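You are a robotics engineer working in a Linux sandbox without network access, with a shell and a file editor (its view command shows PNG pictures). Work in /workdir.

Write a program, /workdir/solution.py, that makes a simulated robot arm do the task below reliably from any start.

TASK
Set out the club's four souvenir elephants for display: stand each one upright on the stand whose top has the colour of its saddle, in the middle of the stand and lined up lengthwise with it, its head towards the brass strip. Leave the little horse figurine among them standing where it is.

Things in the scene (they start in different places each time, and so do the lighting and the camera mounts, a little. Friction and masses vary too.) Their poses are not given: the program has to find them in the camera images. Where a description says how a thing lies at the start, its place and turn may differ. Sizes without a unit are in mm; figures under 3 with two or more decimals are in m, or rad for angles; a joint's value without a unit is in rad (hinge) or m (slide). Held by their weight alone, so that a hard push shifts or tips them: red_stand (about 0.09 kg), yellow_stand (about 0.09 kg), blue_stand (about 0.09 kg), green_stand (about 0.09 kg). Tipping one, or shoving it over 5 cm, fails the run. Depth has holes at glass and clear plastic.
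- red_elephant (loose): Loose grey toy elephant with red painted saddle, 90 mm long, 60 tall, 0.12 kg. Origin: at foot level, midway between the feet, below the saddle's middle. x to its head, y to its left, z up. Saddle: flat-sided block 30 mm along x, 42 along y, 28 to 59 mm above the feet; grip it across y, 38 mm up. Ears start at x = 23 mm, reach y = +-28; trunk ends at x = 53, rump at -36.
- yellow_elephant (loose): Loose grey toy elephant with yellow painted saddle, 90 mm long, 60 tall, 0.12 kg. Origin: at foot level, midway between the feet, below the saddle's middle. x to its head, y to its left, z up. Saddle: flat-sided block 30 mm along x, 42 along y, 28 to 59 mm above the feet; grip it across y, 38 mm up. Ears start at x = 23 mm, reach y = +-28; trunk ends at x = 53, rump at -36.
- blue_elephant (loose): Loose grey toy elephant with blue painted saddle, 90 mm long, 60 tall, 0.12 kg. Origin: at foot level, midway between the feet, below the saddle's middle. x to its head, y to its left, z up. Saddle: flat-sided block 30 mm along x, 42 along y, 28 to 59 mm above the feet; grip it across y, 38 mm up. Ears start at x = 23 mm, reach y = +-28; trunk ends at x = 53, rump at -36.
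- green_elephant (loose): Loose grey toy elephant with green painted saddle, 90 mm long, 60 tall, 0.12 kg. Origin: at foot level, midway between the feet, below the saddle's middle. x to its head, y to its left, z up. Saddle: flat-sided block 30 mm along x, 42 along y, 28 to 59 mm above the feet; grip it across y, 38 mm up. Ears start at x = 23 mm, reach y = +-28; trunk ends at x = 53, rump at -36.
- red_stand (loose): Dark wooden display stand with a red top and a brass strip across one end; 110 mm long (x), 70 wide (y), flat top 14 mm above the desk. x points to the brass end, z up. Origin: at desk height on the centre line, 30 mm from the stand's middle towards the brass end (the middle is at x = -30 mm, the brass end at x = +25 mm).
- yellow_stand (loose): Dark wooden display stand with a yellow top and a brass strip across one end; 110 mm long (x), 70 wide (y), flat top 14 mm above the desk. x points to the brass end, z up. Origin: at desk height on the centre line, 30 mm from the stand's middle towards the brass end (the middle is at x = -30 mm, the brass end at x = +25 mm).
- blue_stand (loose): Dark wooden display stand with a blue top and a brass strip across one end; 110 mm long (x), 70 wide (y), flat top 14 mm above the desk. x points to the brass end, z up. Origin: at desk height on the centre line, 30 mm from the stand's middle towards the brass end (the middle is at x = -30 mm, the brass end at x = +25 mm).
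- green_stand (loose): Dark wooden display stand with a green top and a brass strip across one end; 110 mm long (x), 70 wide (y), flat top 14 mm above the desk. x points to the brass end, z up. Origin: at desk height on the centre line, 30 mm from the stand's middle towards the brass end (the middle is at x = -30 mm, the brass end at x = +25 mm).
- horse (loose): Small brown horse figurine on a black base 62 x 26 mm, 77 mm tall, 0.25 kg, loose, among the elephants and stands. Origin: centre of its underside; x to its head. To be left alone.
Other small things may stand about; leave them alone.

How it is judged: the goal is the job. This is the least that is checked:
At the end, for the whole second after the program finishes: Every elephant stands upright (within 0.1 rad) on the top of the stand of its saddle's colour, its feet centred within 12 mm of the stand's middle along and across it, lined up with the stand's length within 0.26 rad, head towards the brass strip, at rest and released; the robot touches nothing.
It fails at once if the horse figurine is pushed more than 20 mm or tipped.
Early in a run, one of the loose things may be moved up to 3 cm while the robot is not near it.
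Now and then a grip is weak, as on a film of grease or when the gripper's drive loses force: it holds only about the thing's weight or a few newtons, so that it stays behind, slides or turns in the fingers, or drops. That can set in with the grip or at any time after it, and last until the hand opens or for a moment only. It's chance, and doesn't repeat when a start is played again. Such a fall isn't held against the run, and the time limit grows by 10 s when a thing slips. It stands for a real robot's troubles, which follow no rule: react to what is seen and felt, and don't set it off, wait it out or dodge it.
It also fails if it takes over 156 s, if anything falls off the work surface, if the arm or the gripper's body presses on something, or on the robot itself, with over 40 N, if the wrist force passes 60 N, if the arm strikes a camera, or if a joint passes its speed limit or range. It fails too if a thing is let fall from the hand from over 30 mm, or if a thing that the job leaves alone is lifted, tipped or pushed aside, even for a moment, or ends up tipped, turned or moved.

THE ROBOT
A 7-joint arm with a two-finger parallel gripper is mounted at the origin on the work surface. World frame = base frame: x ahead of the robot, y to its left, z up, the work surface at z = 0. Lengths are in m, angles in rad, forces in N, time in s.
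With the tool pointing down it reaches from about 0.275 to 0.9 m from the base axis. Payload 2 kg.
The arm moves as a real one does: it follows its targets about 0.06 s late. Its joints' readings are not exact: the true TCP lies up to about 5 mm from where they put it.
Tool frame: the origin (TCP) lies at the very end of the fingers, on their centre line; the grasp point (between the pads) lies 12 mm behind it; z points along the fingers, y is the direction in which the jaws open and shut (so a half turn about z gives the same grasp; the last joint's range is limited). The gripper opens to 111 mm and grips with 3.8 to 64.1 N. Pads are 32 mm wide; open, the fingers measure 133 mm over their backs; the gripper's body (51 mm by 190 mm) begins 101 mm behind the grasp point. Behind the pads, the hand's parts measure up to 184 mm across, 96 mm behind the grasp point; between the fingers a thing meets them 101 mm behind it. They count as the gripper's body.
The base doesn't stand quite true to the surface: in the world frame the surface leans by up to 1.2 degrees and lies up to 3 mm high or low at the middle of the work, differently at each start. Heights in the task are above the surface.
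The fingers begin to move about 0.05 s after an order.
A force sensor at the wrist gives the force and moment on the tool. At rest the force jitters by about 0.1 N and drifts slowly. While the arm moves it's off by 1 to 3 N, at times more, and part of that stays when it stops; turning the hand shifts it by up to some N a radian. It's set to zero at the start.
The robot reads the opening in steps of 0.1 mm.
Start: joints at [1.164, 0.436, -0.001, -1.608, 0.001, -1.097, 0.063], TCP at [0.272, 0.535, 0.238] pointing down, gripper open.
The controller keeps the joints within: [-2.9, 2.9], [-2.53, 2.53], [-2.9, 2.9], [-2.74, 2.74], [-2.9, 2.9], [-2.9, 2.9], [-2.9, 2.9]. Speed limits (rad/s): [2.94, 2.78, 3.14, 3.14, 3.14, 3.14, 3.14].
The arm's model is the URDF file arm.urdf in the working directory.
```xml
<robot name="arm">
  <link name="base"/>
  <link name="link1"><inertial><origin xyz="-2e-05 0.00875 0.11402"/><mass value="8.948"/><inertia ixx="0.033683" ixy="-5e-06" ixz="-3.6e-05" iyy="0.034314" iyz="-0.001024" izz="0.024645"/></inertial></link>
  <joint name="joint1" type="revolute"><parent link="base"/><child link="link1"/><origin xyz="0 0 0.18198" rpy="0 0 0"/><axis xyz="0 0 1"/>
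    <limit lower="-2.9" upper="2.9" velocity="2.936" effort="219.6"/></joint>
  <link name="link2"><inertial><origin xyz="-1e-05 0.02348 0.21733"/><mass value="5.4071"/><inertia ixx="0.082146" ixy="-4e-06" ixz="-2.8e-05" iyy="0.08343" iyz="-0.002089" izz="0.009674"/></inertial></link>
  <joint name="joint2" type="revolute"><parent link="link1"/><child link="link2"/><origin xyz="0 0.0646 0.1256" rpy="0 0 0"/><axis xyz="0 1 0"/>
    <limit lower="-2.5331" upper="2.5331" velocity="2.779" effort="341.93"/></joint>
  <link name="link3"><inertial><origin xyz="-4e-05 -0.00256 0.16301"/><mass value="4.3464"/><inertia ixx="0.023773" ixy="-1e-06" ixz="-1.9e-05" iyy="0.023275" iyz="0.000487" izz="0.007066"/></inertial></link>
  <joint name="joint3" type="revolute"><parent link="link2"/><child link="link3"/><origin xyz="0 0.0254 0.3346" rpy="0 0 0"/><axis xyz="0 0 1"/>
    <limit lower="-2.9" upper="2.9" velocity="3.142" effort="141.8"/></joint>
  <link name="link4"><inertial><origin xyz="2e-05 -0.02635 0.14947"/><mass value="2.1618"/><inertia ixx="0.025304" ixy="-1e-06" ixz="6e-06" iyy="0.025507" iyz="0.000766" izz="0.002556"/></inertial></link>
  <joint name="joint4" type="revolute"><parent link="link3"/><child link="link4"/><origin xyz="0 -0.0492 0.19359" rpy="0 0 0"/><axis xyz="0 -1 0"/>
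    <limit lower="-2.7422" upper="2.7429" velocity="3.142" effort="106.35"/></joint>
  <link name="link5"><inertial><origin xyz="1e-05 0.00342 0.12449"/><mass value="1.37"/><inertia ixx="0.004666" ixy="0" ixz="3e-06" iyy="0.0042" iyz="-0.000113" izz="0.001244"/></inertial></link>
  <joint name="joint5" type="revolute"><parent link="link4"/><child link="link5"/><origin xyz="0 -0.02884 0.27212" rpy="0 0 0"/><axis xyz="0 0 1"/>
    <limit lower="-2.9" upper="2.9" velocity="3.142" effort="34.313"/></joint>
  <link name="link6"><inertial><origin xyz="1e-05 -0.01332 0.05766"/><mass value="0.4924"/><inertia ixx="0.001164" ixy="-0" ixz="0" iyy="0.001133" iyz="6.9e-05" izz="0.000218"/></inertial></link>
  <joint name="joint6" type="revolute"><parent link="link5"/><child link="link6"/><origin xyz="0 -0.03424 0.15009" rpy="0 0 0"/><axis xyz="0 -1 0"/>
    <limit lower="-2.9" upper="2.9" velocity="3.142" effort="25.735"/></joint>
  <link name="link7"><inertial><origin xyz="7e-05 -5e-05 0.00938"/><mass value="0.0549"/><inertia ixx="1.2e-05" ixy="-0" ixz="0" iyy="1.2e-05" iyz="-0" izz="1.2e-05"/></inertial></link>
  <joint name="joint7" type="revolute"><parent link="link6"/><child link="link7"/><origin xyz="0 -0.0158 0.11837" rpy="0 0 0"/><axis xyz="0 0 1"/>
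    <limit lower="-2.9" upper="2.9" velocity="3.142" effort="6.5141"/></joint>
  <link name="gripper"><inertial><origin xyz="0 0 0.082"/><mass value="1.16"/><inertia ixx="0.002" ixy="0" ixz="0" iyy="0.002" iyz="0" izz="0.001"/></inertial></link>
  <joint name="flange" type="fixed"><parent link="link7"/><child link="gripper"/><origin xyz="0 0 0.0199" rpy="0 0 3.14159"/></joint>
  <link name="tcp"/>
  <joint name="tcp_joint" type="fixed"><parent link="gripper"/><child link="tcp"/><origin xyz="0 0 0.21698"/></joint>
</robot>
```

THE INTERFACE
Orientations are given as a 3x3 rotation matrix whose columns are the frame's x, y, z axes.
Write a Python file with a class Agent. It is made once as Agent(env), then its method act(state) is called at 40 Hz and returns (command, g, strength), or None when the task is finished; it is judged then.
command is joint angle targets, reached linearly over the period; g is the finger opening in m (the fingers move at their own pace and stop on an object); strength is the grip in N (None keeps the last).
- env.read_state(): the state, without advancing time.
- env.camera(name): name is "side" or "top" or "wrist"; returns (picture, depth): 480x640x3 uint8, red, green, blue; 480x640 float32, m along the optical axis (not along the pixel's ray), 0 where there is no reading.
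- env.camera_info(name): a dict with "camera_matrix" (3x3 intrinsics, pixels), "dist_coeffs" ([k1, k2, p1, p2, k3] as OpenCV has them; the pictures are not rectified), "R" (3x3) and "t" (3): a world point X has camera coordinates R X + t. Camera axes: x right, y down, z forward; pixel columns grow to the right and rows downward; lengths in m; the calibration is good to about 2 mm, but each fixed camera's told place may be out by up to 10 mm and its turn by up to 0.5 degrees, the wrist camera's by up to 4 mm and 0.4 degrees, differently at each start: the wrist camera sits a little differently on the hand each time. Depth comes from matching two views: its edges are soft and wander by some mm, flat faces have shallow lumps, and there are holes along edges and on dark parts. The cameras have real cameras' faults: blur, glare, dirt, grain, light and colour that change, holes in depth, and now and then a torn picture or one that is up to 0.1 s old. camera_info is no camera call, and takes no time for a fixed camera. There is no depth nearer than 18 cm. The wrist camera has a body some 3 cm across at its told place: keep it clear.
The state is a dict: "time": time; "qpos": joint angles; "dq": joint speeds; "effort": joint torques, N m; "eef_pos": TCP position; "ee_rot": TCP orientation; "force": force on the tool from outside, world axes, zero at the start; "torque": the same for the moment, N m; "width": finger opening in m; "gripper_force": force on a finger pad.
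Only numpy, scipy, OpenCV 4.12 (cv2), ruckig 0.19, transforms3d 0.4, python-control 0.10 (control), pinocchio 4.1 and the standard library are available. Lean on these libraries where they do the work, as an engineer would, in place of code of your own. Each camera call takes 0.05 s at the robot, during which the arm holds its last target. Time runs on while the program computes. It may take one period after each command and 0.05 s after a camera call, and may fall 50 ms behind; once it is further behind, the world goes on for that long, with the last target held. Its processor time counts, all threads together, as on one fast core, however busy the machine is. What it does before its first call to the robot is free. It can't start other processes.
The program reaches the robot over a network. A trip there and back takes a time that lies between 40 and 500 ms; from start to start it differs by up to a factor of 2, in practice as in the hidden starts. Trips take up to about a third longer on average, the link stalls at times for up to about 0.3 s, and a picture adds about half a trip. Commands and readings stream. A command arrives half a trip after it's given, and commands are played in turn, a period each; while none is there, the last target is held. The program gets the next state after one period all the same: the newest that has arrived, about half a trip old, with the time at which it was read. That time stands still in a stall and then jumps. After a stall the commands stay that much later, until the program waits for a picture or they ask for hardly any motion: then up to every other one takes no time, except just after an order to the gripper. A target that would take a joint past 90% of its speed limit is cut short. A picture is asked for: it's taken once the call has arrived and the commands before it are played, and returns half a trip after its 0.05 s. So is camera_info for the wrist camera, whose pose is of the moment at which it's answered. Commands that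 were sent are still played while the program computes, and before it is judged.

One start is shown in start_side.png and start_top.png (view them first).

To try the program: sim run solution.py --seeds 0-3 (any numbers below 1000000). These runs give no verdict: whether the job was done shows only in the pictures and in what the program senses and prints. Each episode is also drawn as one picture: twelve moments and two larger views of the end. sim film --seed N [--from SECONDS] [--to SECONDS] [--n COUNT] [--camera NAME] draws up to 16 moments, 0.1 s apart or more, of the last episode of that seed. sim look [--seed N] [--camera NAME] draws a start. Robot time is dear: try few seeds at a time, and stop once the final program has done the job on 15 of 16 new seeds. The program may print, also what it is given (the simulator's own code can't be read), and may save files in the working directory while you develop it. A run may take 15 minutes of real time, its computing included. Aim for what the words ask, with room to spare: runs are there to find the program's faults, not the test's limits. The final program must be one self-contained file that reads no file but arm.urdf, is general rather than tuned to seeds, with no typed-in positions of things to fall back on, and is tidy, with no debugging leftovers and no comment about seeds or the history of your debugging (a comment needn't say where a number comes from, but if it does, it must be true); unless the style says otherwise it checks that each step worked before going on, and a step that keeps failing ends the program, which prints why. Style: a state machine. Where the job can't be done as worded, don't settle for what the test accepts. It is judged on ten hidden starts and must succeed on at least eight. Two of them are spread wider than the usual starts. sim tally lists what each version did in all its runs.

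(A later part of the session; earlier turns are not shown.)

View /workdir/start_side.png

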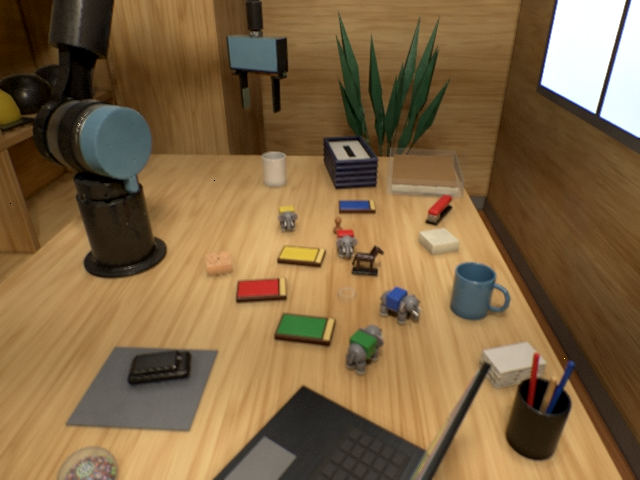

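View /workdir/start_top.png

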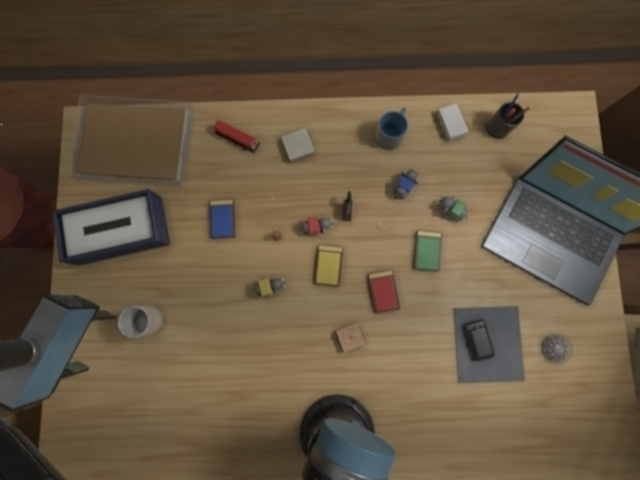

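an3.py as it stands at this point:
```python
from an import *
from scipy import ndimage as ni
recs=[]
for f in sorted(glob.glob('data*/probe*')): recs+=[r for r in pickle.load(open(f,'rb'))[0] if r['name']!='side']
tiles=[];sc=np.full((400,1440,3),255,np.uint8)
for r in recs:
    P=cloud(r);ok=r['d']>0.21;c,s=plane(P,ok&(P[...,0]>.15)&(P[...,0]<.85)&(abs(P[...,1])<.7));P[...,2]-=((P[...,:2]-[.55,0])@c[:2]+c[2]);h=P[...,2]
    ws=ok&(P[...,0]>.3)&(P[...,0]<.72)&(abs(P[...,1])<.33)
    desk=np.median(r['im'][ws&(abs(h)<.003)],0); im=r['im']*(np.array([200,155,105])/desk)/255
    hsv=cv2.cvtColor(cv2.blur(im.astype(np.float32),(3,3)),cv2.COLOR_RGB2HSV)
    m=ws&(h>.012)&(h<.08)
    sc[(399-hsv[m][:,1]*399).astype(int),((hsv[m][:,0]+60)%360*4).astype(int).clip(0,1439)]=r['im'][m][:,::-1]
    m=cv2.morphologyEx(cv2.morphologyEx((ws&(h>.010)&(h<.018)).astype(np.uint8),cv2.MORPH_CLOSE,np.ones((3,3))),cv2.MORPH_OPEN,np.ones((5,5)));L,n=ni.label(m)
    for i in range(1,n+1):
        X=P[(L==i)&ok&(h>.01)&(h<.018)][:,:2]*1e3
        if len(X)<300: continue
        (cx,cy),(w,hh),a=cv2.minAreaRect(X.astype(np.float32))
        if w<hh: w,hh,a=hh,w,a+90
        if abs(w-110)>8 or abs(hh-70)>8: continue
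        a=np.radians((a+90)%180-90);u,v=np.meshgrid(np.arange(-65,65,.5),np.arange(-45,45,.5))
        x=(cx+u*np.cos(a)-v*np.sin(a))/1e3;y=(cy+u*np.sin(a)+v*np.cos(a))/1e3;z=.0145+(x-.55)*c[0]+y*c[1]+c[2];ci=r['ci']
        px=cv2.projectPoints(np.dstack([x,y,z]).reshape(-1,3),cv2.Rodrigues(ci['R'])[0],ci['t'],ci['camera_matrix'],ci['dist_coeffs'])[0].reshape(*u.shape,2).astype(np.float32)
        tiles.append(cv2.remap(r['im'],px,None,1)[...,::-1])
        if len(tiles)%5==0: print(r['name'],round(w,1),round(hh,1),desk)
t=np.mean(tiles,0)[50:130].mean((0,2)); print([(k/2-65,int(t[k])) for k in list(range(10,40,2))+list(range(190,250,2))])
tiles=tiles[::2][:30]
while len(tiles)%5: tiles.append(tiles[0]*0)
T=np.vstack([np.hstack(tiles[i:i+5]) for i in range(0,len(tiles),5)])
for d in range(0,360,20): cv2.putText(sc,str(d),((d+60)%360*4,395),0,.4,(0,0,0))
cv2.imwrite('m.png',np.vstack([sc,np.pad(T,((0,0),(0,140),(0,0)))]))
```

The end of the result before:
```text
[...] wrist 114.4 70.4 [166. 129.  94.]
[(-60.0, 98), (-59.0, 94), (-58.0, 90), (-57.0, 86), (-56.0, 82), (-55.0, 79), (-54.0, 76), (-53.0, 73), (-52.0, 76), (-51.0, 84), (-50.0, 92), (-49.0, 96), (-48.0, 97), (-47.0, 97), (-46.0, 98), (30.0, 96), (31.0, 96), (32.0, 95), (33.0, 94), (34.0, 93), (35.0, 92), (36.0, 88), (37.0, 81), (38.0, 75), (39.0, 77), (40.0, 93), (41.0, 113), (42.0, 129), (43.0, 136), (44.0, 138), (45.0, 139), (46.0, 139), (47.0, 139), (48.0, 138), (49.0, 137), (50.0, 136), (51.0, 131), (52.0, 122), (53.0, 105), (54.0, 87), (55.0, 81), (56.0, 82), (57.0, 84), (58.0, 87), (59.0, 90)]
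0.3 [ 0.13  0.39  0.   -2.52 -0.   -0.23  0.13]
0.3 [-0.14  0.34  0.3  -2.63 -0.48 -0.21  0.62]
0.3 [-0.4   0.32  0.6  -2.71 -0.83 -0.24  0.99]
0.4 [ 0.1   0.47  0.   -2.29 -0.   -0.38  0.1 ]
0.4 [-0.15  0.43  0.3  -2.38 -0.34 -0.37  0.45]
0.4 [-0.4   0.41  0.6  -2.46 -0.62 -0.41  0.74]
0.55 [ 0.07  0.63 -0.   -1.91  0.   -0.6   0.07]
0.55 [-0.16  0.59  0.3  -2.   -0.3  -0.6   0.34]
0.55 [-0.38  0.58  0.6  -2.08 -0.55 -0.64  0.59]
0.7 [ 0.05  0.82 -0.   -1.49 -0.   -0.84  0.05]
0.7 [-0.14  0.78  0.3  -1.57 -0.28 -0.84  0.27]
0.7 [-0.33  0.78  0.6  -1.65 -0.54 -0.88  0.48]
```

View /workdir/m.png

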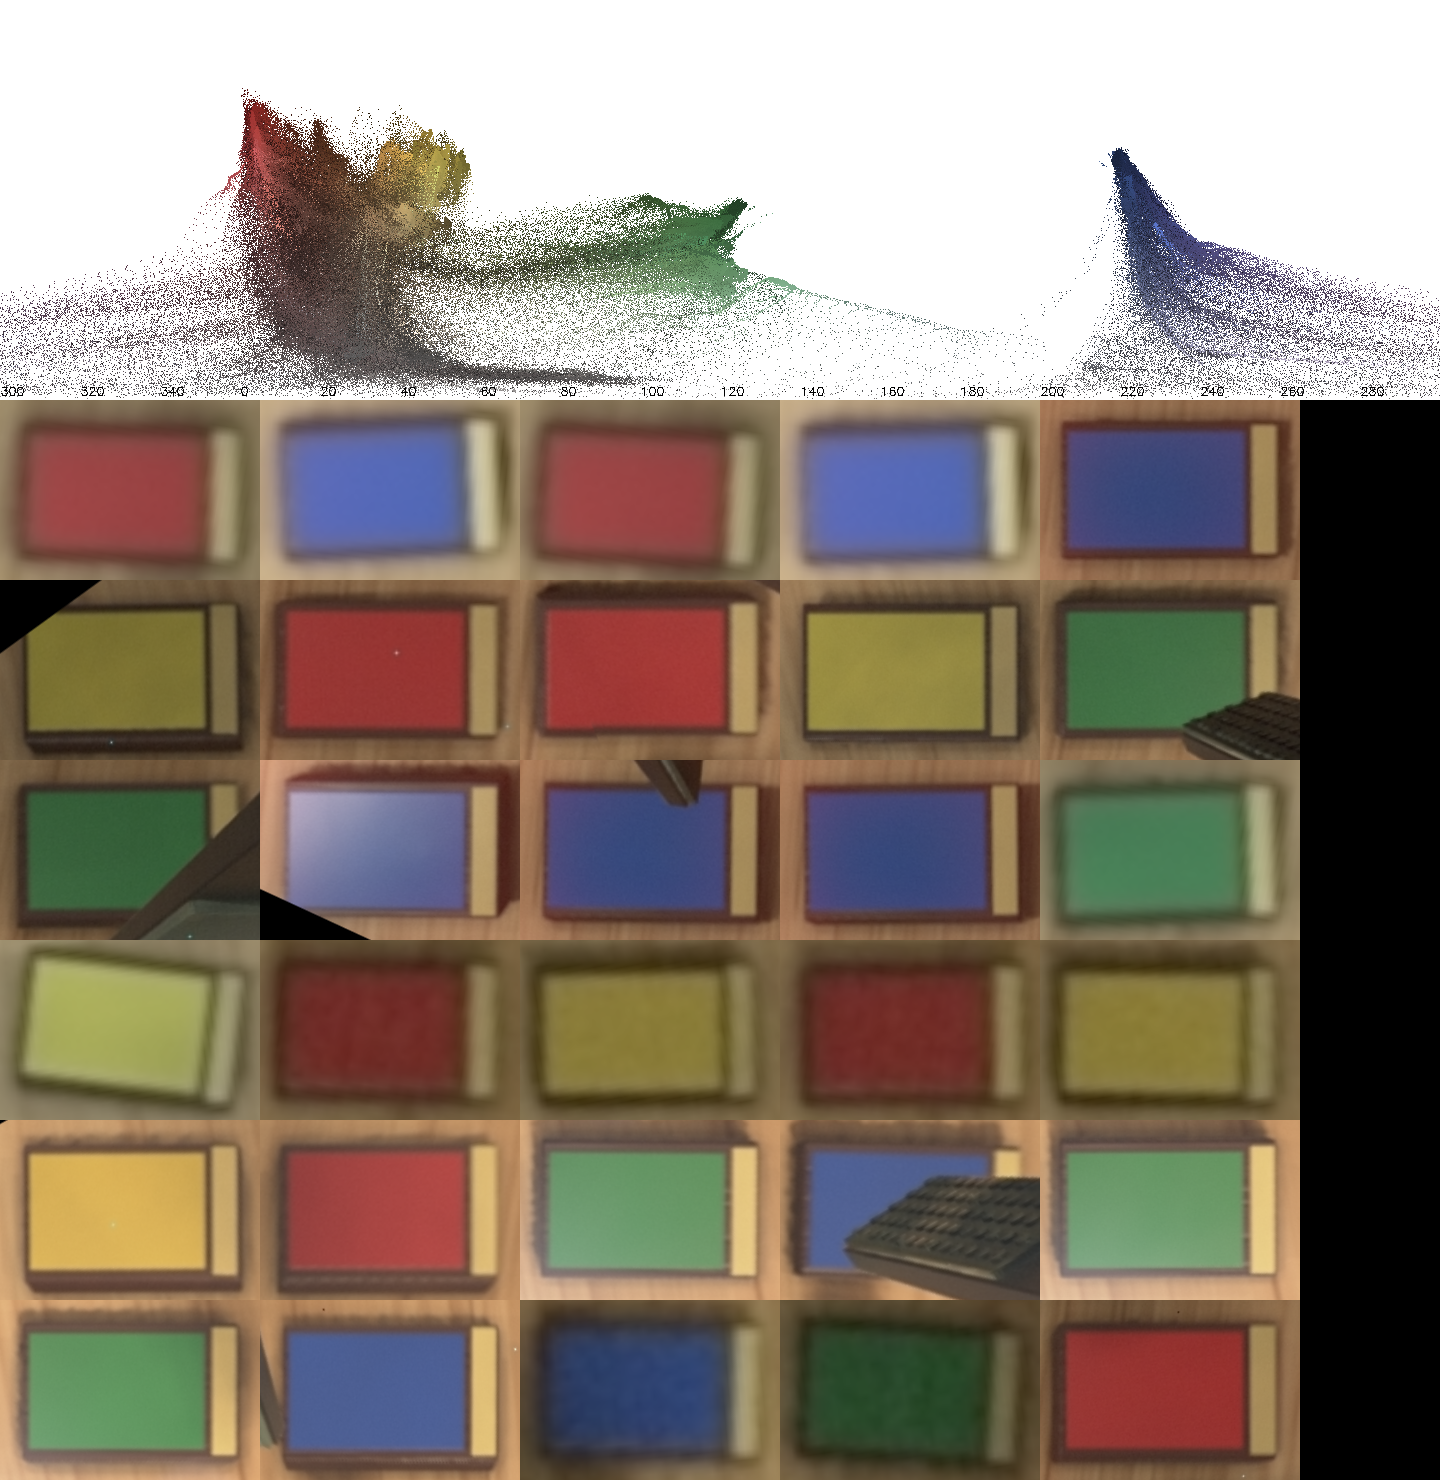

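```bash
cd /workdir; cat > solution.py <<'EOF'
"""Stand four toy elephants on the display stands of their colours.

The top camera finds the elephants and stands roughly; the wrist camera measures each of them
just before it is needed, the elephant again while it is held, and the result afterwards.

    SURVEY -> CHOOSE -> FIND_STAND -> FIND_ELEPHANT -> GRIP -> CHECK_HOLD -> CARRY -> ALIGN
                ^  |                    |    ^                                          |
                |  +-> INSPECT (end)    |    +---------------- SET_DOWN <---------------+
                +-----------------------+ (it stands well, or has to wait for another)

An elephant that slips is put down and gripped anew, one that drops is looked for (SEARCH), and
one that lies on its side is taken by trunk and tail and stood on the desk first.

Units are m, rad, N and s. Poses are 4x4 matrices in the desk frame: the base frame, tilted and
raised so that z = 0 is the desk. A "waypoint" is a tool pose as (x, y, z, tilt x, tilt y, yaw).
"""
import itertools
import os
from dataclasses import dataclass

import cv2
import numpy as np
import pinocchio as pin
import ruckig
from scipy import ndimage, optimize
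from scipy.spatial.transform import Rotation

PERIOD = 0.025
TIME_LIMIT = 156.0
COLOURS = ("red", "yellow", "green", "blue")

STAND_HALF = np.array([0.055, 0.035])
STAND_TOP = 0.014
SADDLE_CENTRE = np.array([0.0, 0.0, 0.0435])
SADDLE_HALF = np.array([0.015, 0.021, 0.0155])
ELEPHANT_LENGTH = 0.089
LENGTH_GRIP_POINT = np.array([0.0085, 0.0, 0.029])  # midway between trunk and tail

FULL_OPENING = 0.111
FINGER_THICKNESS = 0.011
PAD_HALF_WIDTH = 0.016
PAD_DEPTH = 0.012  # of the grasp point behind the TCP
GRIP_HEIGHT = 0.042  # leaves most of the held elephant within the wrist camera's depth range
CARRY_STRENGTH = 16.0
TOUCH_STRENGTH = 9.0  # the pads slide before the set-down force gets large

LOOK_HEIGHT = 0.11
LOOK_SETBACK = 0.05  # keeps the fingers out of the way in the picture
CARRY_HEIGHT = 0.042  # an elephant that slides out leaves the fingers just above the desk
TRAVEL_SPEED, CARRY_SPEED, APPROACH_SPEED, LOWER_SPEED, CREEP_SPEED = 0.35, 0.18, 0.09, 0.05, 0.006
JOINT_SPEEDS = np.array([0.8, 0.8, 0.8, 0.9, 1.3, 1.3, 1.7])

GOOD_CLEARANCE = 0.006
LEAST_CLEARANCE = 0.0015
PLACE_TOLERANCE, TURN_TOLERANCE, TILT_TOLERANCE = 0.006, 0.12, 0.08
TRUSTED_FIT = 0.45
MOST_TRIES = {"survey": 5, "stand": 4, "search": 4, "grip": 7, "reach": 3, "carry": 10,
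              "blocked": 3, "inspect": 4}


class Failure(Exception):
    """The job cannot go on."""


class Unreachable(Exception):
    """A path leaves the arm's working range."""


# ---------------------------------------------------------------------------------- geometry

def make_pose(position=(0, 0, 0), turn=(0, 0, 0)):
    pose = np.eye(4)
    pose[:3, :3] = Rotation.from_rotvec(turn).as_matrix()
    pose[:3, 3] = position
    return pose


def to_parent(pose, points):
    return points @ pose[:3, :3].T + pose[:3, 3]


def to_local(pose, points):
    return (points - pose[:3, 3]) @ pose[:3, :3]


def relative(frame, pose):
    return np.linalg.solve(frame, pose)


def wrap(angle):
    return (angle + np.pi) % (2 * np.pi) - np.pi


def heading(pose):
    return np.arctan2(pose[1, 0], pose[0, 0])


def tilt(pose):
    return np.arccos(np.clip(pose[2, 2], -1, 1))


def upright(pose, height):
    return make_pose((*pose[:2, 3], height), (0, 0, heading(pose)))


def difference(a, b):
    """Distance and angle between two poses."""
    change = relative(a, b)
    return np.linalg.norm(change[:3, 3]), np.linalg.norm(pin.log3(change[:3, :3]))


POINT_DOWN = make_pose(turn=(np.pi, 0, 0))


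def waypoint_pose(waypoint):
    lean = make_pose(waypoint[:3], (waypoint[3], waypoint[4], 0))
    return lean @ make_pose(turn=(0, 0, waypoint[5])) @ POINT_DOWN


def pose_waypoint(pose, near_yaw):
    """The waypoint of a tool pose, with the yaw wound to lie closest to near_yaw."""
    lean = Rotation.align_vectors([pose[:3, 2].copy()], [[0, 0, -1]])[0].as_rotvec()
    yaw = heading(relative(make_pose(turn=lean), pose))
    return np.r_[pose[:3, 3], lean[:2], near_yaw + wrap(yaw - near_yaw)]


def smooth_path(corners, step=0.003):
    """Closely spaced waypoints along a polyline, with its corners rounded."""
    corners = np.array(corners)
    spans = np.linalg.norm(np.diff(corners, axis=0) * [1, 1, 1, 0.15, 0.15, 0.08], axis=1)
    along = np.r_[0, np.cumsum(spans + 1e-9)]
    samples = np.linspace(0, along[-1], int(along[-1] / step) + 3)
    path = np.column_stack([np.interp(samples, along, column) for column in corners.T])
    padded = np.pad(path, ((16, 16), (0, 0)), mode="reflect", reflect_type="odd")
    return ndimage.gaussian_filter1d(padded, 3.5, axis=0)[16:-16]


def box_distance(points, centre, half):
    """Signed distance to a box or rectangle."""
    beyond = np.abs(points - centre) - half
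    return np.linalg.norm(np.maximum(beyond, 0), axis=-1) + np.minimum(beyond.max(axis=-1), 0)


def capsule_distance(points, start, end, radius):
    axis = np.subtract(end, start)
    share = np.clip((points - start) @ axis / max(axis @ axis, 1e-12), 0, 1)
    return np.linalg.norm(points - start - share[..., None] * axis, axis=-1) - radius


def box_corners(centre, half):
    return centre + np.array(list(itertools.product((-1, 1), repeat=3))) * half


def hand_boxes(opening, inner):
    """The hand as (centre, half size) boxes in the tool frame. The first two are the fingers,
    swept between the two openings; then come the body, the camera and the wrist."""
    near, far = inner / 2, opening / 2 + FINGER_THICKNESS
    boxes = [((0, side * (near + far) / 2, -0.054), (PAD_HALF_WIDTH, (far - near) / 2, 0.054))
             for side in (-1, 1)]
    boxes += [((0, 0, -0.164), (0.027, 0.096, 0.056)),
              ((0.06, -0.0125, -0.202), (0.04, 0.025, 0.024)),
              ((0, 0, -0.32), (0.055, 0.055, 0.1))]
    return np.array(boxes)


def hand_clearance(tool, opening, inner, obstacles):
    """The least distance from the hand to the desk and to the obstacle points."""
    boxes = hand_boxes(opening, inner)
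    local = to_local(tool, obstacles)
    desk = min(to_parent(tool, box_corners(*box))[:, 2].min() for box in boxes)
    return min(box_distance(local, *box).min(initial=desk) for box in boxes)


def hand_probes(opening):
    """Points spread over the hand's undersides, for keeping it above the height map."""
    probes = []
    for centre, half in hand_boxes(opening, opening):
        across = [np.linspace(-h, h, int(np.ceil(2 * h / 0.035)) + 1) for h in half[:2]]
        probes += [centre + (x, y, half[2]) for x, y in itertools.product(*across)]
    return np.array(probes)


def thin_out(points, count):
    return points[::max(1, len(points) // count)]


# --------------------------------------------------------------------------------------- arm

class Arm:
    """Kinematics in the base frame. The spare joint keeps the others off their limits."""

    LIMITS = np.array([2.8, 2.4, 2.8, 2.68, 2.8, 2.6, 2.86])
    POSTURE_WEIGHTS = np.array([0, 0, 1.0, 0, 0.15, 0, 0])

    def __init__(self):
        beside = os.path.join(os.path.dirname(os.path.abspath(__file__)), "arm.urdf")
        self.model = pin.buildModelFromUrdf(beside if os.path.exists(beside) else "arm.urdf")
        self.data = self.model.createData()
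        self.tcp = self.model.getFrameId("tcp")

    def tool(self, joints):
        pin.framesForwardKinematics(self.model, self.data, joints)
        return self.data.oMf[self.tcp].homogeneous.copy()

    def error(self, joints, target):
        now = self.tool(joints)
        return np.r_[target[:3, 3] - now[:3, 3], pin.log3(target[:3, :3] @ now[:3, :3].T)]

    def step(self, joints, target, swing):
        """The next joints along a path; the elbow may swing by up to `swing` on the way."""
        for iteration in range(12):
            error = self.error(joints, target)
            if iteration and np.abs(error).max() < 2e-5:
                break
            left, gains, right = np.linalg.svd(pin.computeFrameJacobian(
                self.model, self.data, joints, self.tcp, pin.LOCAL_WORLD_ALIGNED))
            joints = joints + (error @ left * gains / (gains ** 2 + 1e-5)) @ right[:6]
            if iteration == 0:
                excess = joints - np.clip(joints, 0.2 - self.LIMITS, self.LIMITS - 0.2)
                slope = self.POSTURE_WEIGHTS * joints + 25 * excess
                curvature = self.POSTURE_WEIGHTS + 25 * (excess != 0) + 0.02
                spare = right[6]
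                joints += spare * np.clip(-(spare @ slope) / (spare ** 2 @ curvature), -swing, swing)
        else:
            raise Unreachable("a pose is out of reach")
        if np.any(np.abs(joints) > self.LIMITS):
            raise Unreachable("a joint would come too near its limit")
        if np.hypot(*self.data.oMi[6].translation[:2]) < 0.24:
            raise Unreachable("the wrist would come too near the base")
        return joints

    def trace(self, joints, targets):
        """Joint angles along a path of tool poses that starts at the given joints."""
        path = [joints]
        for before, target in zip(targets, targets[1:]):
            distance, angle = difference(before, target)
            path.append(self.step(path[-1], target, 3 * distance + 0.8 * angle))
        return np.array(path)


# -------------------------------------------------------------------------------- perception

def pixel_rays(info):
    pixels = np.dstack(np.meshgrid(np.arange(640.0), np.arange(480.0))).reshape(-1, 1, 2)
    flat = cv2.undistortPoints(pixels, np.array(info["camera_matrix"]), np.array(info["dist_coeffs"]))
    return np.dstack([flat.reshape(480, 640, 2), np.ones((480, 640))]).astype(np.float32)


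def grow(mask, pixels):
    return cv2.dilate(mask.astype(np.uint8), np.ones((2 * pixels + 1,) * 2, np.uint8)) > 0


def without_specks(mask, size=3):
    return cv2.morphologyEx(mask.astype(np.uint8), cv2.MORPH_OPEN, np.ones((size, size), np.uint8)) > 0


class Camera:
    """A camera's optics, and its pose on what carries it (the base or the tool)."""

    def __init__(self, info, carrier):
        self.matrix = np.array(info["camera_matrix"], float)
        self.distortion = np.array(info["dist_coeffs"], float)
        self.rays = pixel_rays(info)
        seen_from = np.eye(4)
        seen_from[:3, :3], seen_from[:3, 3] = info["R"], info["t"]
        self.mount = np.linalg.inv(seen_from @ carrier)

    def pixels(self, points):
        """(row, column) of points in camera coordinates, clipped to the picture."""
        flat = np.clip(points / np.maximum(points[:, 2:], 0.01), -1.2, 1.2)
        found = cv2.projectPoints(flat, np.zeros(3), np.zeros(3), self.matrix, self.distortion)[0]
        column, row = np.clip(found[:, 0].round(), 0, (639, 479)).astype(int).T
        return row, column

    def mount_error(self, picture, depth, opening):
        """How far off the wrist camera sees the open fingers (tool frame), or None."""
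        points = to_parent(self.mount, self.rays * depth[..., None])
        faces, fronts, ends = [], [], []
        for side in (-1, 1):
            x, y, z = points[depth > 0].T
            finger = (np.abs(side * y - opening / 2 - 0.003) < 0.015) & (z > -0.03) & (z < -0.012)
            pad = finger & (np.abs(x) < 0.008)
            if pad.sum() < 40:
                return None
            faces.append(np.median(y[pad]))
            front = finger & (x > 0.008) & (np.abs(side * (y - faces[-1]) - 0.006) < 0.003)
            if front.sum() < 15:
                return None
            fronts.append(np.median(x[front]))
            along = np.linspace(-0.009, 0.009, 37)
            line = np.column_stack([np.full(37, fronts[-1]), np.full(37, faces[-1] + side * 0.007), along])
            brightness = picture[self.pixels(to_local(self.mount, line))].sum(axis=1).astype(float)
            ends.append(along[np.argmax(ndimage.gaussian_filter1d(brightness, 3, order=1))])
        error = np.array([np.mean(fronts) - PAD_HALF_WIDTH, np.mean(faces), np.mean(ends)])
        plausible = abs(faces[1] - faces[0] - opening) < 0.003 and np.abs(error).max() < 0.009
        return error if plausible else None


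def fit_desk(points, guess):
    """The desk frame (in the base frame) from base-frame points, most of them on the desk."""
    desk = guess
    for band in (0.025, 0.008, 0.004, 0.002, 0.002):
        heights = to_local(desk, points)[:, 2]
        low = heights[np.abs(heights) < 0.025]
        if len(low) < 300:
            return None
        on_desk = points[np.abs(heights - np.percentile(low, 40)) < band]
        a, b, c = np.linalg.lstsq(np.c_[on_desk[:, :2], np.ones(len(on_desk))], on_desk[:, 2], rcond=None)[0]
        desk = make_pose((0, 0, c), (b, -a, 0))
    return desk


class View:
    """One picture as coloured points in the desk frame, without the robot's own parts."""

    def __init__(self, camera, picture, depth, eye, tool, opening, desk, on_wrist):
        """eye and tool are poses in the base frame; desk is the desk frame as known so far."""
        self.camera, self.on_wrist = camera, on_wrist
        self.depth = np.where(depth > 0, depth, cv2.medianBlur(depth, 3))
        valid = self.depth > 0
        local = camera.rays * self.depth[..., None]
        sample = to_parent(eye, local[::5, ::5][valid[::5, ::5]])
        self.desk = fit_desk(sample[HeightMap.covers(sample)], desk)
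        if self.desk is None:
            self.desk = desk
        self.eye, self.tool = relative(self.desk, eye), relative(self.desk, tool)
        self.points = to_parent(self.eye.astype(np.float32), local)
        self.height = self.points[..., 2]
        self.free = ~(self.hand_mask(opening) if on_wrist else self.arm_mask(valid))
        self.valid = valid & self.free
        self.holes = without_specks(~valid, 5 if on_wrist else 3) & self.free

        wood = (self.valid & (np.abs(self.height) < 0.003))[::5, ::5]
        balance = (0.78, 0.61, 0.41) / np.median(picture[::5, ::5][wood], axis=0) if wood.any() else 1 / 255
        self.rgb = cv2.blur((picture * balance).astype(np.float32), (3, 3))
        hue, saturation, value = cv2.split(cv2.cvtColor(self.rgb, cv2.COLOR_RGB2HSV))
        self.painted = {
            "red": ((hue < 13) | (hue > 340)) & (saturation > 0.45) & (value > 0.3),
            "yellow": (hue < 70) & ((hue > 33) & (saturation > 0.56) | (hue > 42) & (saturation > 0.4)),
            "green": (hue > 80) & (hue < 165) & (saturation > 0.22),
            "blue": (hue > 200) & (hue < 260) & (saturation > 0.25)}

    def pixels(self, points):
        return self.camera.pixels(to_local(self.eye, points))

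    def hand_mask(self, opening):
        mask = np.zeros(self.depth.shape, np.uint8)
        boxes = hand_boxes(opening, opening)
        for box in boxes[:2]:
            row, column = self.pixels(to_parent(self.tool, box_corners(*box)))
            cv2.fillConvexPoly(mask, cv2.convexHull(np.c_[column, row].astype(np.int32)), 1)
        body_edge = boxes[2, 0] + boxes[2, 1] * (1, 0, 1)
        mask[self.pixels(to_parent(self.tool, body_edge[None]))[0][0]:] = 1
        return grow(mask, 6)

    def arm_mask(self, valid):
        near_hand = np.linalg.norm(self.points[..., :2] - self.tool[:2, 3], axis=-1) < 0.12
        arm = (self.height > 0.25) | near_hand & (self.height > self.tool[2, 3] - 0.02)
        return grow(without_specks(arm & valid), 22)

    def outline(self, points):
        """The pixels that a body with these surface points covers, and its blurred rim."""
        mask = np.zeros(self.depth.shape, np.uint8)
        mask[self.pixels(points)] = 1
        return grow(mask, 5 if self.on_wrist else 2)

    def patches(self, colour, lowest, highest, least_area, near):
        """Point sets of one paint within a range of heights, the nearest to `near` first."""
        mask = self.painted[colour] & self.valid & (self.height > lowest) & (self.height < highest)
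        labels, _ = ndimage.label(without_specks(mask))
        found = []
        for index, window in enumerate(ndimage.find_objects(labels), 1):
            inside = labels[window] == index
            points = self.points[window][inside].astype(float)
            area = np.sum((self.depth[window][inside] / self.camera.matrix[0, 0]) ** 2)
            if area > least_area and HeightMap.covers(points).all():
                found.append(points)
        if near is None:
            return sorted(found, key=len, reverse=True)
        return sorted(found, key=lambda points: np.linalg.norm(points[:, :2].mean(axis=0) - near[:2]))

    def obstacles(self, centre, leave_out=None):
        """What stands on the desk around a place, as points."""
        mask = without_specks(self.valid & (self.height > 0.005), 2)
        if leave_out is not None:
            mask &= ~self.outline(leave_out)
        points = self.points[mask].astype(float)
        points = points[np.linalg.norm(points[:, :2] - centre[:2], axis=1) < 0.25]
        cells = np.floor(points / 0.002).astype(np.int64) @ (1, 2 ** 12, 2 ** 24)
        return points[np.unique(cells, return_index=True)[1]]

    def clear_things(self):
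        """Where the holes in the depth lie on the desk: glass or clear plastic may stand there."""
        rays = self.camera.rays[self.holes] @ self.eye[:3, :3].T
        return self.eye[:3, 3] + rays * ((0.01 - self.eye[2, 3]) / rays[:, 2:])


class ElephantShape:
    """The elephant as a signed distance field, and the fitting of it to a view."""

    CORNER, STEP, CELLS = np.array([-0.06, -0.051, -0.021]), 0.0015, np.array([93, 69, 71])
    ANY_MOTION = np.ones(6)
    STANDING_MOTION = np.array([1, 1, 1, 0, 0, 1.0])
    HELD_MOTION = np.array([1, 1, 1, 0, 1, 0.0])

    def __init__(self):
        grid = self.CORNER + self.STEP * np.moveaxis(np.indices(self.CELLS), 0, -1)
        mm = np.dstack([grid[..., 0].ravel(), np.abs(grid[..., 1]).ravel(), grid[..., 2].ravel()])[0] * 1000
        saddle = box_distance(mm, SADDLE_CENTRE * 1000, SADDLE_HALF * 1000 - 2) - 2
        leg = np.c_[np.hypot(np.abs(mm[:, 0]) - 20, mm[:, 1] - 10), mm[:, 2]]
        ear = np.c_[mm[:, 0], np.hypot(mm[:, 1] - 16.5, mm[:, 2] - 45)]
        whole = np.min([
            saddle,
            box_distance(leg, (0, 13), (9, 13)),
            box_distance(ear, (25, 0), (2, 11)),
            capsule_distance(mm, (-13, 0, 37.5), (13, 0, 37.5), 17),  # body
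            capsule_distance(mm, (31, 0, 46), (31, 0, 46), 16),  # head
            capsule_distance(mm, (41, 0, 42), (47.5, 0, 26), 5.5),  # trunk
            capsule_distance(mm, (42, 7, 37), (50, 8, 33), 2),  # tusks
            capsule_distance(mm, (-28, 0, 44), (-34.5, 0, 30), 1.5)], axis=0)  # tail
        fields = np.array([whole, saddle]).reshape(2, *self.CELLS) / 1000
        slopes = np.stack(np.gradient(fields, self.STEP, axis=(1, 2, 3)), axis=-1)
        self.fields, self.slopes = fields.ravel(), slopes.reshape(-1, 3)
        skin = np.abs(fields[0]) < self.STEP / 2
        self.normals = slopes[0][skin]
        self.surface = grid[skin] - fields[0][skin, None] * self.normals
        self.ears = self.surface[np.abs(self.surface[:, 1]) > SADDLE_HALF[1] + 0.002]
        self.probes = np.array(
            [(x, y, 0) for x in (-0.03, 0, 0.03) for y in (-0.02, 0.02)]
            + [(0.053, 0, 0.015), (0.025, -0.028, 0.035), (0.025, 0.028, 0.035), (0, 0, 0.06)])

    def distance(self, points, on_saddle=0):
        """Distance to the surface (or to the saddle) and its gradient, in the elephant's frame."""
        cell = np.clip(np.rint((points - self.CORNER) / self.STEP), 0, self.CELLS - 1)
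        index = (cell @ (self.CELLS[1] * self.CELLS[2], self.CELLS[2], 1)).astype(int)
        index += on_saddle * self.CELLS.prod()
        slope = self.slopes[index]
        return self.fields[index] + np.sum(slope * (points - self.CORNER - cell * self.STEP), axis=-1), slope

    def refine(self, poses, points, on_saddle, motion, scales):
        """Robust Gauss-Newton fit of many starting poses at once; returns them and their support."""
        poses = np.array(poses)
        for scale in scales:
            rotations = poses[:, :3, :3]
            misses, slopes = self.distance((points - poses[:, None, :3, 3]) @ rotations, on_saddle)
            slopes = slopes @ rotations.transpose(0, 2, 1)
            centres = poses[:, :3, 3] + rotations @ SADDLE_CENTRE
            rows = np.concatenate([slopes, np.cross(points - centres[:, None], slopes) / 0.03], axis=-1) * motion
            weights = 1 / (1 + (misses / scale) ** 2) ** 2
            weighted = (rows * weights[..., None]).transpose(0, 2, 1)
            steps = np.linalg.solve(weighted @ rows + 0.5 * np.eye(6), weighted @ misses[..., None])[..., 0]
            poses[:, :3, :3] = Rotation.from_rotvec(steps[:, 3:] / 0.03).as_matrix() @ rotations
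            poses[:, :3, 3] = centres + steps[:, :3] - poses[:, :3, :3] @ SADDLE_CENTRE
        return poses, np.mean(np.exp(-(misses / 0.003) ** 2), axis=1)

    def contradiction(self, view, pose):
        """The share of the shape's near side that the camera sees through or that is in the desk."""
        surface = to_parent(pose, self.surface[::7])
        facing = np.sum((self.normals[::7] @ pose[:3, :3].T) * (view.eye[:3, 3] - surface), axis=1) > 0
        pixels = view.pixels(surface[facing])
        behind = view.depth[pixels] - to_local(view.eye, surface[facing])[:, 2]
        return np.mean(view.valid[pixels] & (behind > 0.012)) + 3 * np.mean(surface[:, 2] < -0.004)

    def fit(self, view, frame, starts, mask, colour, motion):
        """The best pose for the masked pixels, and its quality. Poses are relative to frame."""
        points, on_saddle = to_local(frame, view.points[mask]), view.painted[colour][mask].astype(int)
        if len(points) < 60:
            return starts[0], 0.0
        few = thin_out(np.arange(len(points)), 200)
        poses, support = self.refine(starts, points[few], on_saddle[few], motion, np.geomspace(0.02, 0.004, 12))
        many = thin_out(np.arange(len(points)), 1000)
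        poses, support = self.refine(poses[np.argsort(-support)[:6]], points[many], on_saddle[many], motion,
                                     np.geomspace(0.005, 0.002, 8))
        quality = support - [self.contradiction(view, frame @ pose) for pose in poses]
        return poses[np.argmax(quality)], quality.max()

    def find(self, view, colour, near=None):
        """The pose of the loose elephant of this colour, or None if it is not in the view."""
        standing, fallen = [(0, 0)], [(1.57, 0), (-1.57, 0), (3.14, 0), (0.7, 0), (-0.7, 0), (0, 1), (0, -1.3)]
        patches = view.patches(colour, 0.018, 0.095, 6e-5, near)[:6]
        best, best_quality = None, TRUSTED_FIT
        for attitudes, patch in itertools.product((standing, fallen), patches):
            seen = np.median(patch, axis=0)
            centre = seen + 0.016 * (seen - view.eye[:3, 3]) / np.linalg.norm(seen - view.eye[:3, 3])
            mask = view.valid & (view.height > 0.018) & (np.linalg.norm(view.points - centre, axis=-1) < 0.055)
            starts = [make_pose(centre, Rotation.from_euler("xyz", (roll, pitch, yaw)).as_rotvec())
                      @ make_pose(-SADDLE_CENTRE) for roll, pitch in attitudes for yaw in np.arange(12) * np.pi / 6]
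            pose, quality = self.fit(view, np.eye(4), starts, mask, colour, self.ANY_MOTION)
            if tilt(pose) < (TILT_TOLERANCE if view.on_wrist else 0.2):
                pose, _ = self.fit(view, np.eye(4), [upright(pose, pose[2, 3])], mask, colour, self.STANDING_MOTION)
            if quality > best_quality:
                best, best_quality = pose, quality
            if best_quality > 0.7:
                break
        return best

    def find_held(self, view, colour, expected, opening):
        """The held elephant's pose in the tool frame, or None if it cannot be made out."""
        local = to_local(view.tool, view.points)
        mask = (view.valid & (view.height > 0.02) & (np.abs(local[..., 1]) < opening / 2 + 0.008)
                & (np.hypot(local[..., 0], local[..., 2]) < 0.075))
        close = mask & (self.distance(to_local(expected, local[::1, ::1][mask]))[0] < 0.012).any()
        pose, quality = self.fit(view, view.tool, [expected], close, colour, self.HELD_MOTION)
        if quality < 0.7:
            grasp_point = make_pose((0, 0, -PAD_DEPTH))
            starts = [make_pose((0, 0, slide - PAD_DEPTH), (0, turn, 0)) @ relative(grasp_point, expected)
                      for slide in (0, 0.012, 0.024) for turn in np.arange(12) * np.pi / 6]
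            pose, quality = self.fit(view, view.tool, starts, mask, colour, self.HELD_MOTION)
        return pose if quality > TRUSTED_FIT else None


def fit_stand(view, colour, guess):
    """The middle of the stand's top near a guess, as a pose; None if the view does not bear it out."""
    near = view.valid & (np.linalg.norm(view.points[..., :2] - guess[:2, 3], axis=-1) < 0.115)
    level = near & (np.abs(view.height - STAND_TOP) < 0.004)
    paint, top, desk = (to_local(guess, thin_out(view.points[mask], count))[:, :2] for mask, count in (
        (level & view.painted[colour], 200), (level, 3000), (near & (view.height < 0.004), 5000)))
    if len(paint) < 50:
        return None

    def outside(points, shifts):
        shifts = np.atleast_2d(shifts)
        turned = (points @ (1, 1j) - (shifts[:, :2] @ (1, 1j))[:, None]) * np.exp(-1j * shifts[:, 2:])
        return box_distance(np.stack([turned.real, turned.imag], axis=-1), 0, STAND_HALF)

    def misses(shift):
        beyond = np.r_[outside(top, shift)[0], -outside(desk, shift)[0]]
        return np.r_[0.001 * np.logaddexp(0, beyond / 0.001), shift * (0.05, 0.05, 0.002)]

    shifts = np.mgrid[-0.036:0.037:0.006, -0.036:0.037:0.006, -0.3:0.31:0.15].reshape(3, -1).T
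    cost = (np.mean(outside(paint, shifts) > 0, axis=1) + 3 * np.mean(outside(thin_out(desk, 400), shifts) < 0, axis=1)
            + np.abs(shifts) @ (0.3, 0.3, 0.02))
    shift = shifts[np.argmin(cost)]
    top, desk = top[np.abs(outside(top, shift)[0]) < 0.012], desk[outside(desk, shift)[0] < 0.012]
    shift = optimize.least_squares(misses, shift, loss="cauchy", f_scale=0.002, x_scale=(1, 1, 20)).x
    if np.mean(outside(paint, shift) < 0.002) < 0.8 or np.sum(outside(desk, shift) < -0.004) > 0.1 * len(desk):
        return None
    return face_brass(view, guess @ make_pose((*shift[:2], 0), (0, 0, shift[2])))


def face_brass(view, stand):
    """The stand's pose with x to the brass strip, which a dark line parts from the paint.
    The direction is left as it is if either end is hidden."""
    def band(x):
        pixels = view.pixels(to_parent(stand, np.array([(x, y, 0) for y in np.linspace(-0.026, 0.026, 27)])))
        seen = view.free[pixels] & ~(view.valid[pixels] & (view.height[pixels] > 0.02))
        return np.median(view.rgb[pixels][seen], axis=0) if seen.sum() > 5 else np.full(3, np.nan)

    contrast = []
    for end in (1, -1):
        paint, line, strip = band(end * 0.028), band(end * 0.0385), band(end * 0.046)
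        contrast.append((np.linalg.norm(strip - line) + max(0, strip.sum() - line.sum())
                         + np.linalg.norm(paint - line)) / paint.sum())
    return stand @ make_pose(turn=(0, 0, np.pi)) if contrast[1] > contrast[0] else stand


def find_stand(view, colour, known=None):
    """The stand of this colour anywhere in the view, or None."""
    for patch in view.patches(colour, 0.008, 0.02, 1.2e-3, None if known is None else known[:2, 3])[:3]:
        centre, size, angle = cv2.minAreaRect(patch[:, :2].astype(np.float32))
        yaw = np.radians(angle + 90 * (size[0] < size[1]))
        if known is not None and abs(wrap(yaw - heading(known))) > np.pi / 2:
            yaw += np.pi
        stand = fit_stand(view, colour, make_pose((*centre, STAND_TOP), (0, 0, yaw)))
        if stand is not None:
            return stand
    return None


def stands_well(elephant, stand, slack=1.0):
    offset = relative(stand, elephant)
    return (np.abs(offset[:3, 3]).max() < PLACE_TOLERANCE * slack and tilt(offset) < TILT_TOLERANCE
            and abs(heading(offset)) < TURN_TOLERANCE * slack)


class HeightMap:
    """The height of whatever stands on each cell of the desk, as last seen."""

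    CORNER, STEP, CELLS = np.array([0.1, -0.7]), 0.005, np.array([170, 280])
    CLEAR_THING_HEIGHT = 0.03

    def __init__(self):
        self.heights = np.zeros(self.CELLS, np.float32)

    @classmethod
    def covers(cls, points):
        return np.all((points[:, :2] > cls.CORNER) & (points[:, :2] < cls.CORNER + cls.CELLS * cls.STEP), axis=1)

    def cells(self, points):
        return tuple(np.clip(((points[..., axis] - self.CORNER[axis]) / self.STEP).astype(int), 0,
                             self.CELLS[axis] - 1) for axis in (0, 1))

    def update(self, view):
        stray = np.abs(view.depth - cv2.medianBlur(view.depth, 5)) > 0.02
        glass = view.clear_things()
        glass[:, 2] = self.CLEAR_THING_HEIGHT
        points = np.vstack([view.points[view.valid & ~stray], glass])
        points = points[self.covers(points)]
        seen = np.full(self.CELLS, -1, np.float32)
        np.maximum.at(seen, self.cells(points), np.where(points[:, 2] > 0.006, points[:, 2], 0).astype(np.float32))
        if not view.on_wrist:  # allow for the error in the top camera's place
            seen = np.where(seen >= 0, ndimage.maximum_filter(seen, 3), seen)
        self.heights = np.where(seen >= 0, seen, self.heights)

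    def erase(self, points):
        mask = np.zeros(self.CELLS, bool)
        mask[self.cells(points)] = True
        self.heights[grow(mask, 2)] = 0

    def widened(self, radius):
        size = 2 * round(radius / self.STEP) + 1
        return cv2.dilate(self.heights, cv2.getStructuringElement(cv2.MORPH_ELLIPSE, (size, size)))

    def points(self, mask):
        return np.c_[self.CORNER + (np.argwhere(mask) + 0.5) * self.STEP, self.heights[mask]]

    def free_places(self, near):
        """Bare patches of desk within easy reach, the nearest first."""
        mask = self.widened(0.07) == 0
        mask[np.arange(self.CELLS[0]) % 5 > 0] = mask[:, np.arange(self.CELLS[1]) % 5 > 0] = False
        places = self.points(mask)
        radius = np.hypot(places[:, 0], places[:, 1])
        places = places[(radius > 0.34) & (radius < 0.72) & (places[:, 0] > 0.25)]
        return places[np.argsort(np.linalg.norm(places[:, :2] - near[:2], axis=1))]

    def route(self, start, goal, hand, load=None):
        """Waypoints from start to goal that keep the hand and its load (tool-frame points) above
        everything. With a load it is the cheapest of many curves, bare desk beneath being cheap."""
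        widened = self.widened(0.02)
        share = np.linspace(0, 1, 36)
        lines = start + np.outer(share, goal - start)
        bows = np.c_[3 * share * (1 - share) ** 2, 3 * share ** 2 * (1 - share)]
        bends = np.random.default_rng(0).normal(size=(250, 2, 2)) * np.linspace(0, 0.2, 250)[:, None, None]
        timings = [share, np.clip(2 * share, 0, 1), np.clip(2 * share - 1, 0, 1), np.clip(2 * share - 0.5, 0, 1)]
        if load is None:
            bends, timings = bends[:1], timings[:1]
        probes = hand if load is None else np.vstack([load, hand[hand[:, 2] > -0.01]])
        options = []
        for timing in timings:
            paths = np.tile(lines, (len(bends), 1, 1))
            paths[..., :2] += bows @ bends
            paths[..., 3:] = start[3:] + np.outer(timing, (goal - start)[3:])
            least_radius = min(0.33, np.hypot(*start[:2]), np.hypot(*goal[:2]))
            radius = np.linalg.norm(paths[..., :2], axis=-1, keepdims=True)
            paths[..., :2] *= np.maximum(radius, least_radius) / radius
            turns = np.array([waypoint_pose(waypoint)[:3, :3].T for waypoint in paths[0]])
            beneath = widened[self.cells(paths[:, :, None, :2] + (probes @ turns)[..., :2])].max(axis=-1)
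            steps = np.linalg.norm(np.gradient(paths, axis=1) * (1, 1, 0, 0.1, 0.1, 0.08), axis=-1)
            costs = np.sum(steps * (1 + 60 * beneath), axis=1) + 3 * beneath.max(axis=1) + (radius > 0.8).sum(axis=(1, 2))
            options.append((costs.min(), paths[np.argmin(costs)]))
        path = smooth_path(min(options, key=lambda option: option[0])[1], 0.005)

        turns = np.array([waypoint_pose(waypoint)[:3, :3].T for waypoint in path])
        needed = path[:, 2] if load is None else np.full(len(path), 0.0)
        for points, least, margin in ((hand, 0.0, 0.025), (load, CARRY_HEIGHT, 0.032)):
            if points is not None:
                offsets = points @ turns
                ground = widened[self.cells(path[:, None, :2] + offsets[..., :2])]
                needed = np.maximum(needed, (np.maximum(ground + margin, least) - offsets[..., 2]).max(axis=1))
        along = np.arange(len(path)) * 0.005
        path[:, 2] = (needed - 0.6 * np.maximum(np.abs(along[:, None] - along) - 0.015, 0)).max(axis=1)
        return [start, *path, goal]


# ------------------------------------------------------------------------------------- grips

@dataclass
class Grip:
    tool: np.ndarray  # the tool's pose for closing
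    width: float  # of the elephant between the pads
    opening: float
    clearance: float
    cost: float


def rate_grips(candidates, obstacles):
    """Grips from (tool, width, opening, awkwardness), the safest and plainest first."""
    grips = []
    for tool, width, opening, awkwardness in candidates:
        clearance = hand_clearance(tool, opening, width + 0.003, obstacles)
        grips.append(Grip(tool, width, opening, clearance, awkwardness + max(0, GOOD_CLEARANCE - clearance) * 1500))
        if grips[-1].cost == 0:
            break
    return sorted(grips, key=lambda grip: grip.cost)


def saddle_grips(elephant):
    """Across the saddle, with the camera on the side of the head."""
    level = np.arctan2(elephant[2, 0], elephant[2, 2]) * (tilt(elephant) > 0.35) / 2
    for pitch, back, rise, gap in itertools.product((0, -0.4, 0.4), (0, 0.007, 0.014), (0, 0.008), (0.012, 0.008, 0.005)):
        tool = (elephant @ make_pose((-back, 0, GRIP_HEIGHT + rise), (0, level + pitch, 0))
                @ POINT_DOWN @ make_pose((0, 0, PAD_DEPTH)))
        awkwardness = 8 * abs(pitch) + 250 * (back + rise) + 250 * (0.012 - gap)
        yield tool, 2 * SADDLE_HALF[1], 2 * (SADDLE_HALF[1] + gap), awkwardness


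def length_grips(elephant):
    """By trunk and tail, leaning towards the elephant's back so that it can be rolled upright."""
    centre = to_parent(elephant, LENGTH_GRIP_POINT)
    lying = upright(elephant, 0)
    roll = np.arctan2(*relative(lying, elephant)[[1, 2], 2])
    for lean, depth, turn in itertools.product((0.65, 0.5, 0.35, 0.2), (0.012, 0.008), (1, -1)):
        tool = (make_pose(centre, (0, 0, heading(lying))) @ make_pose(turn=(-np.sign(roll) * lean, 0, 0))
                @ make_pose(turn=(0, 0, turn * np.pi / 2)) @ POINT_DOWN @ make_pose((0, 0, depth)))
        yield tool, ELEPHANT_LENGTH, FULL_OPENING - 0.004, 0.1 + 6 * (0.65 - lean) + 200 * (0.012 - depth)


# ----------------------------------------------------------------------------- state machine

class Agent:
    """Each state is a generator: it yields once per control period and returns the next state."""

    def __init__(self, env):
        self.env = env
        self.arm, self.shape, self.map = Arm(), ElephantShape(), HeightMap()
        self.desk = np.eye(4)
        self.cameras = {}
        self.state = self.joints = self.yaw = self.home = None
        self.opening, self.strength = FULL_OPENING, CARRY_STRENGTH
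        self.elephants, self.stands = {}, {}
        self.waiting, self.put_off = list(COLOURS), []
        self.tries = {}
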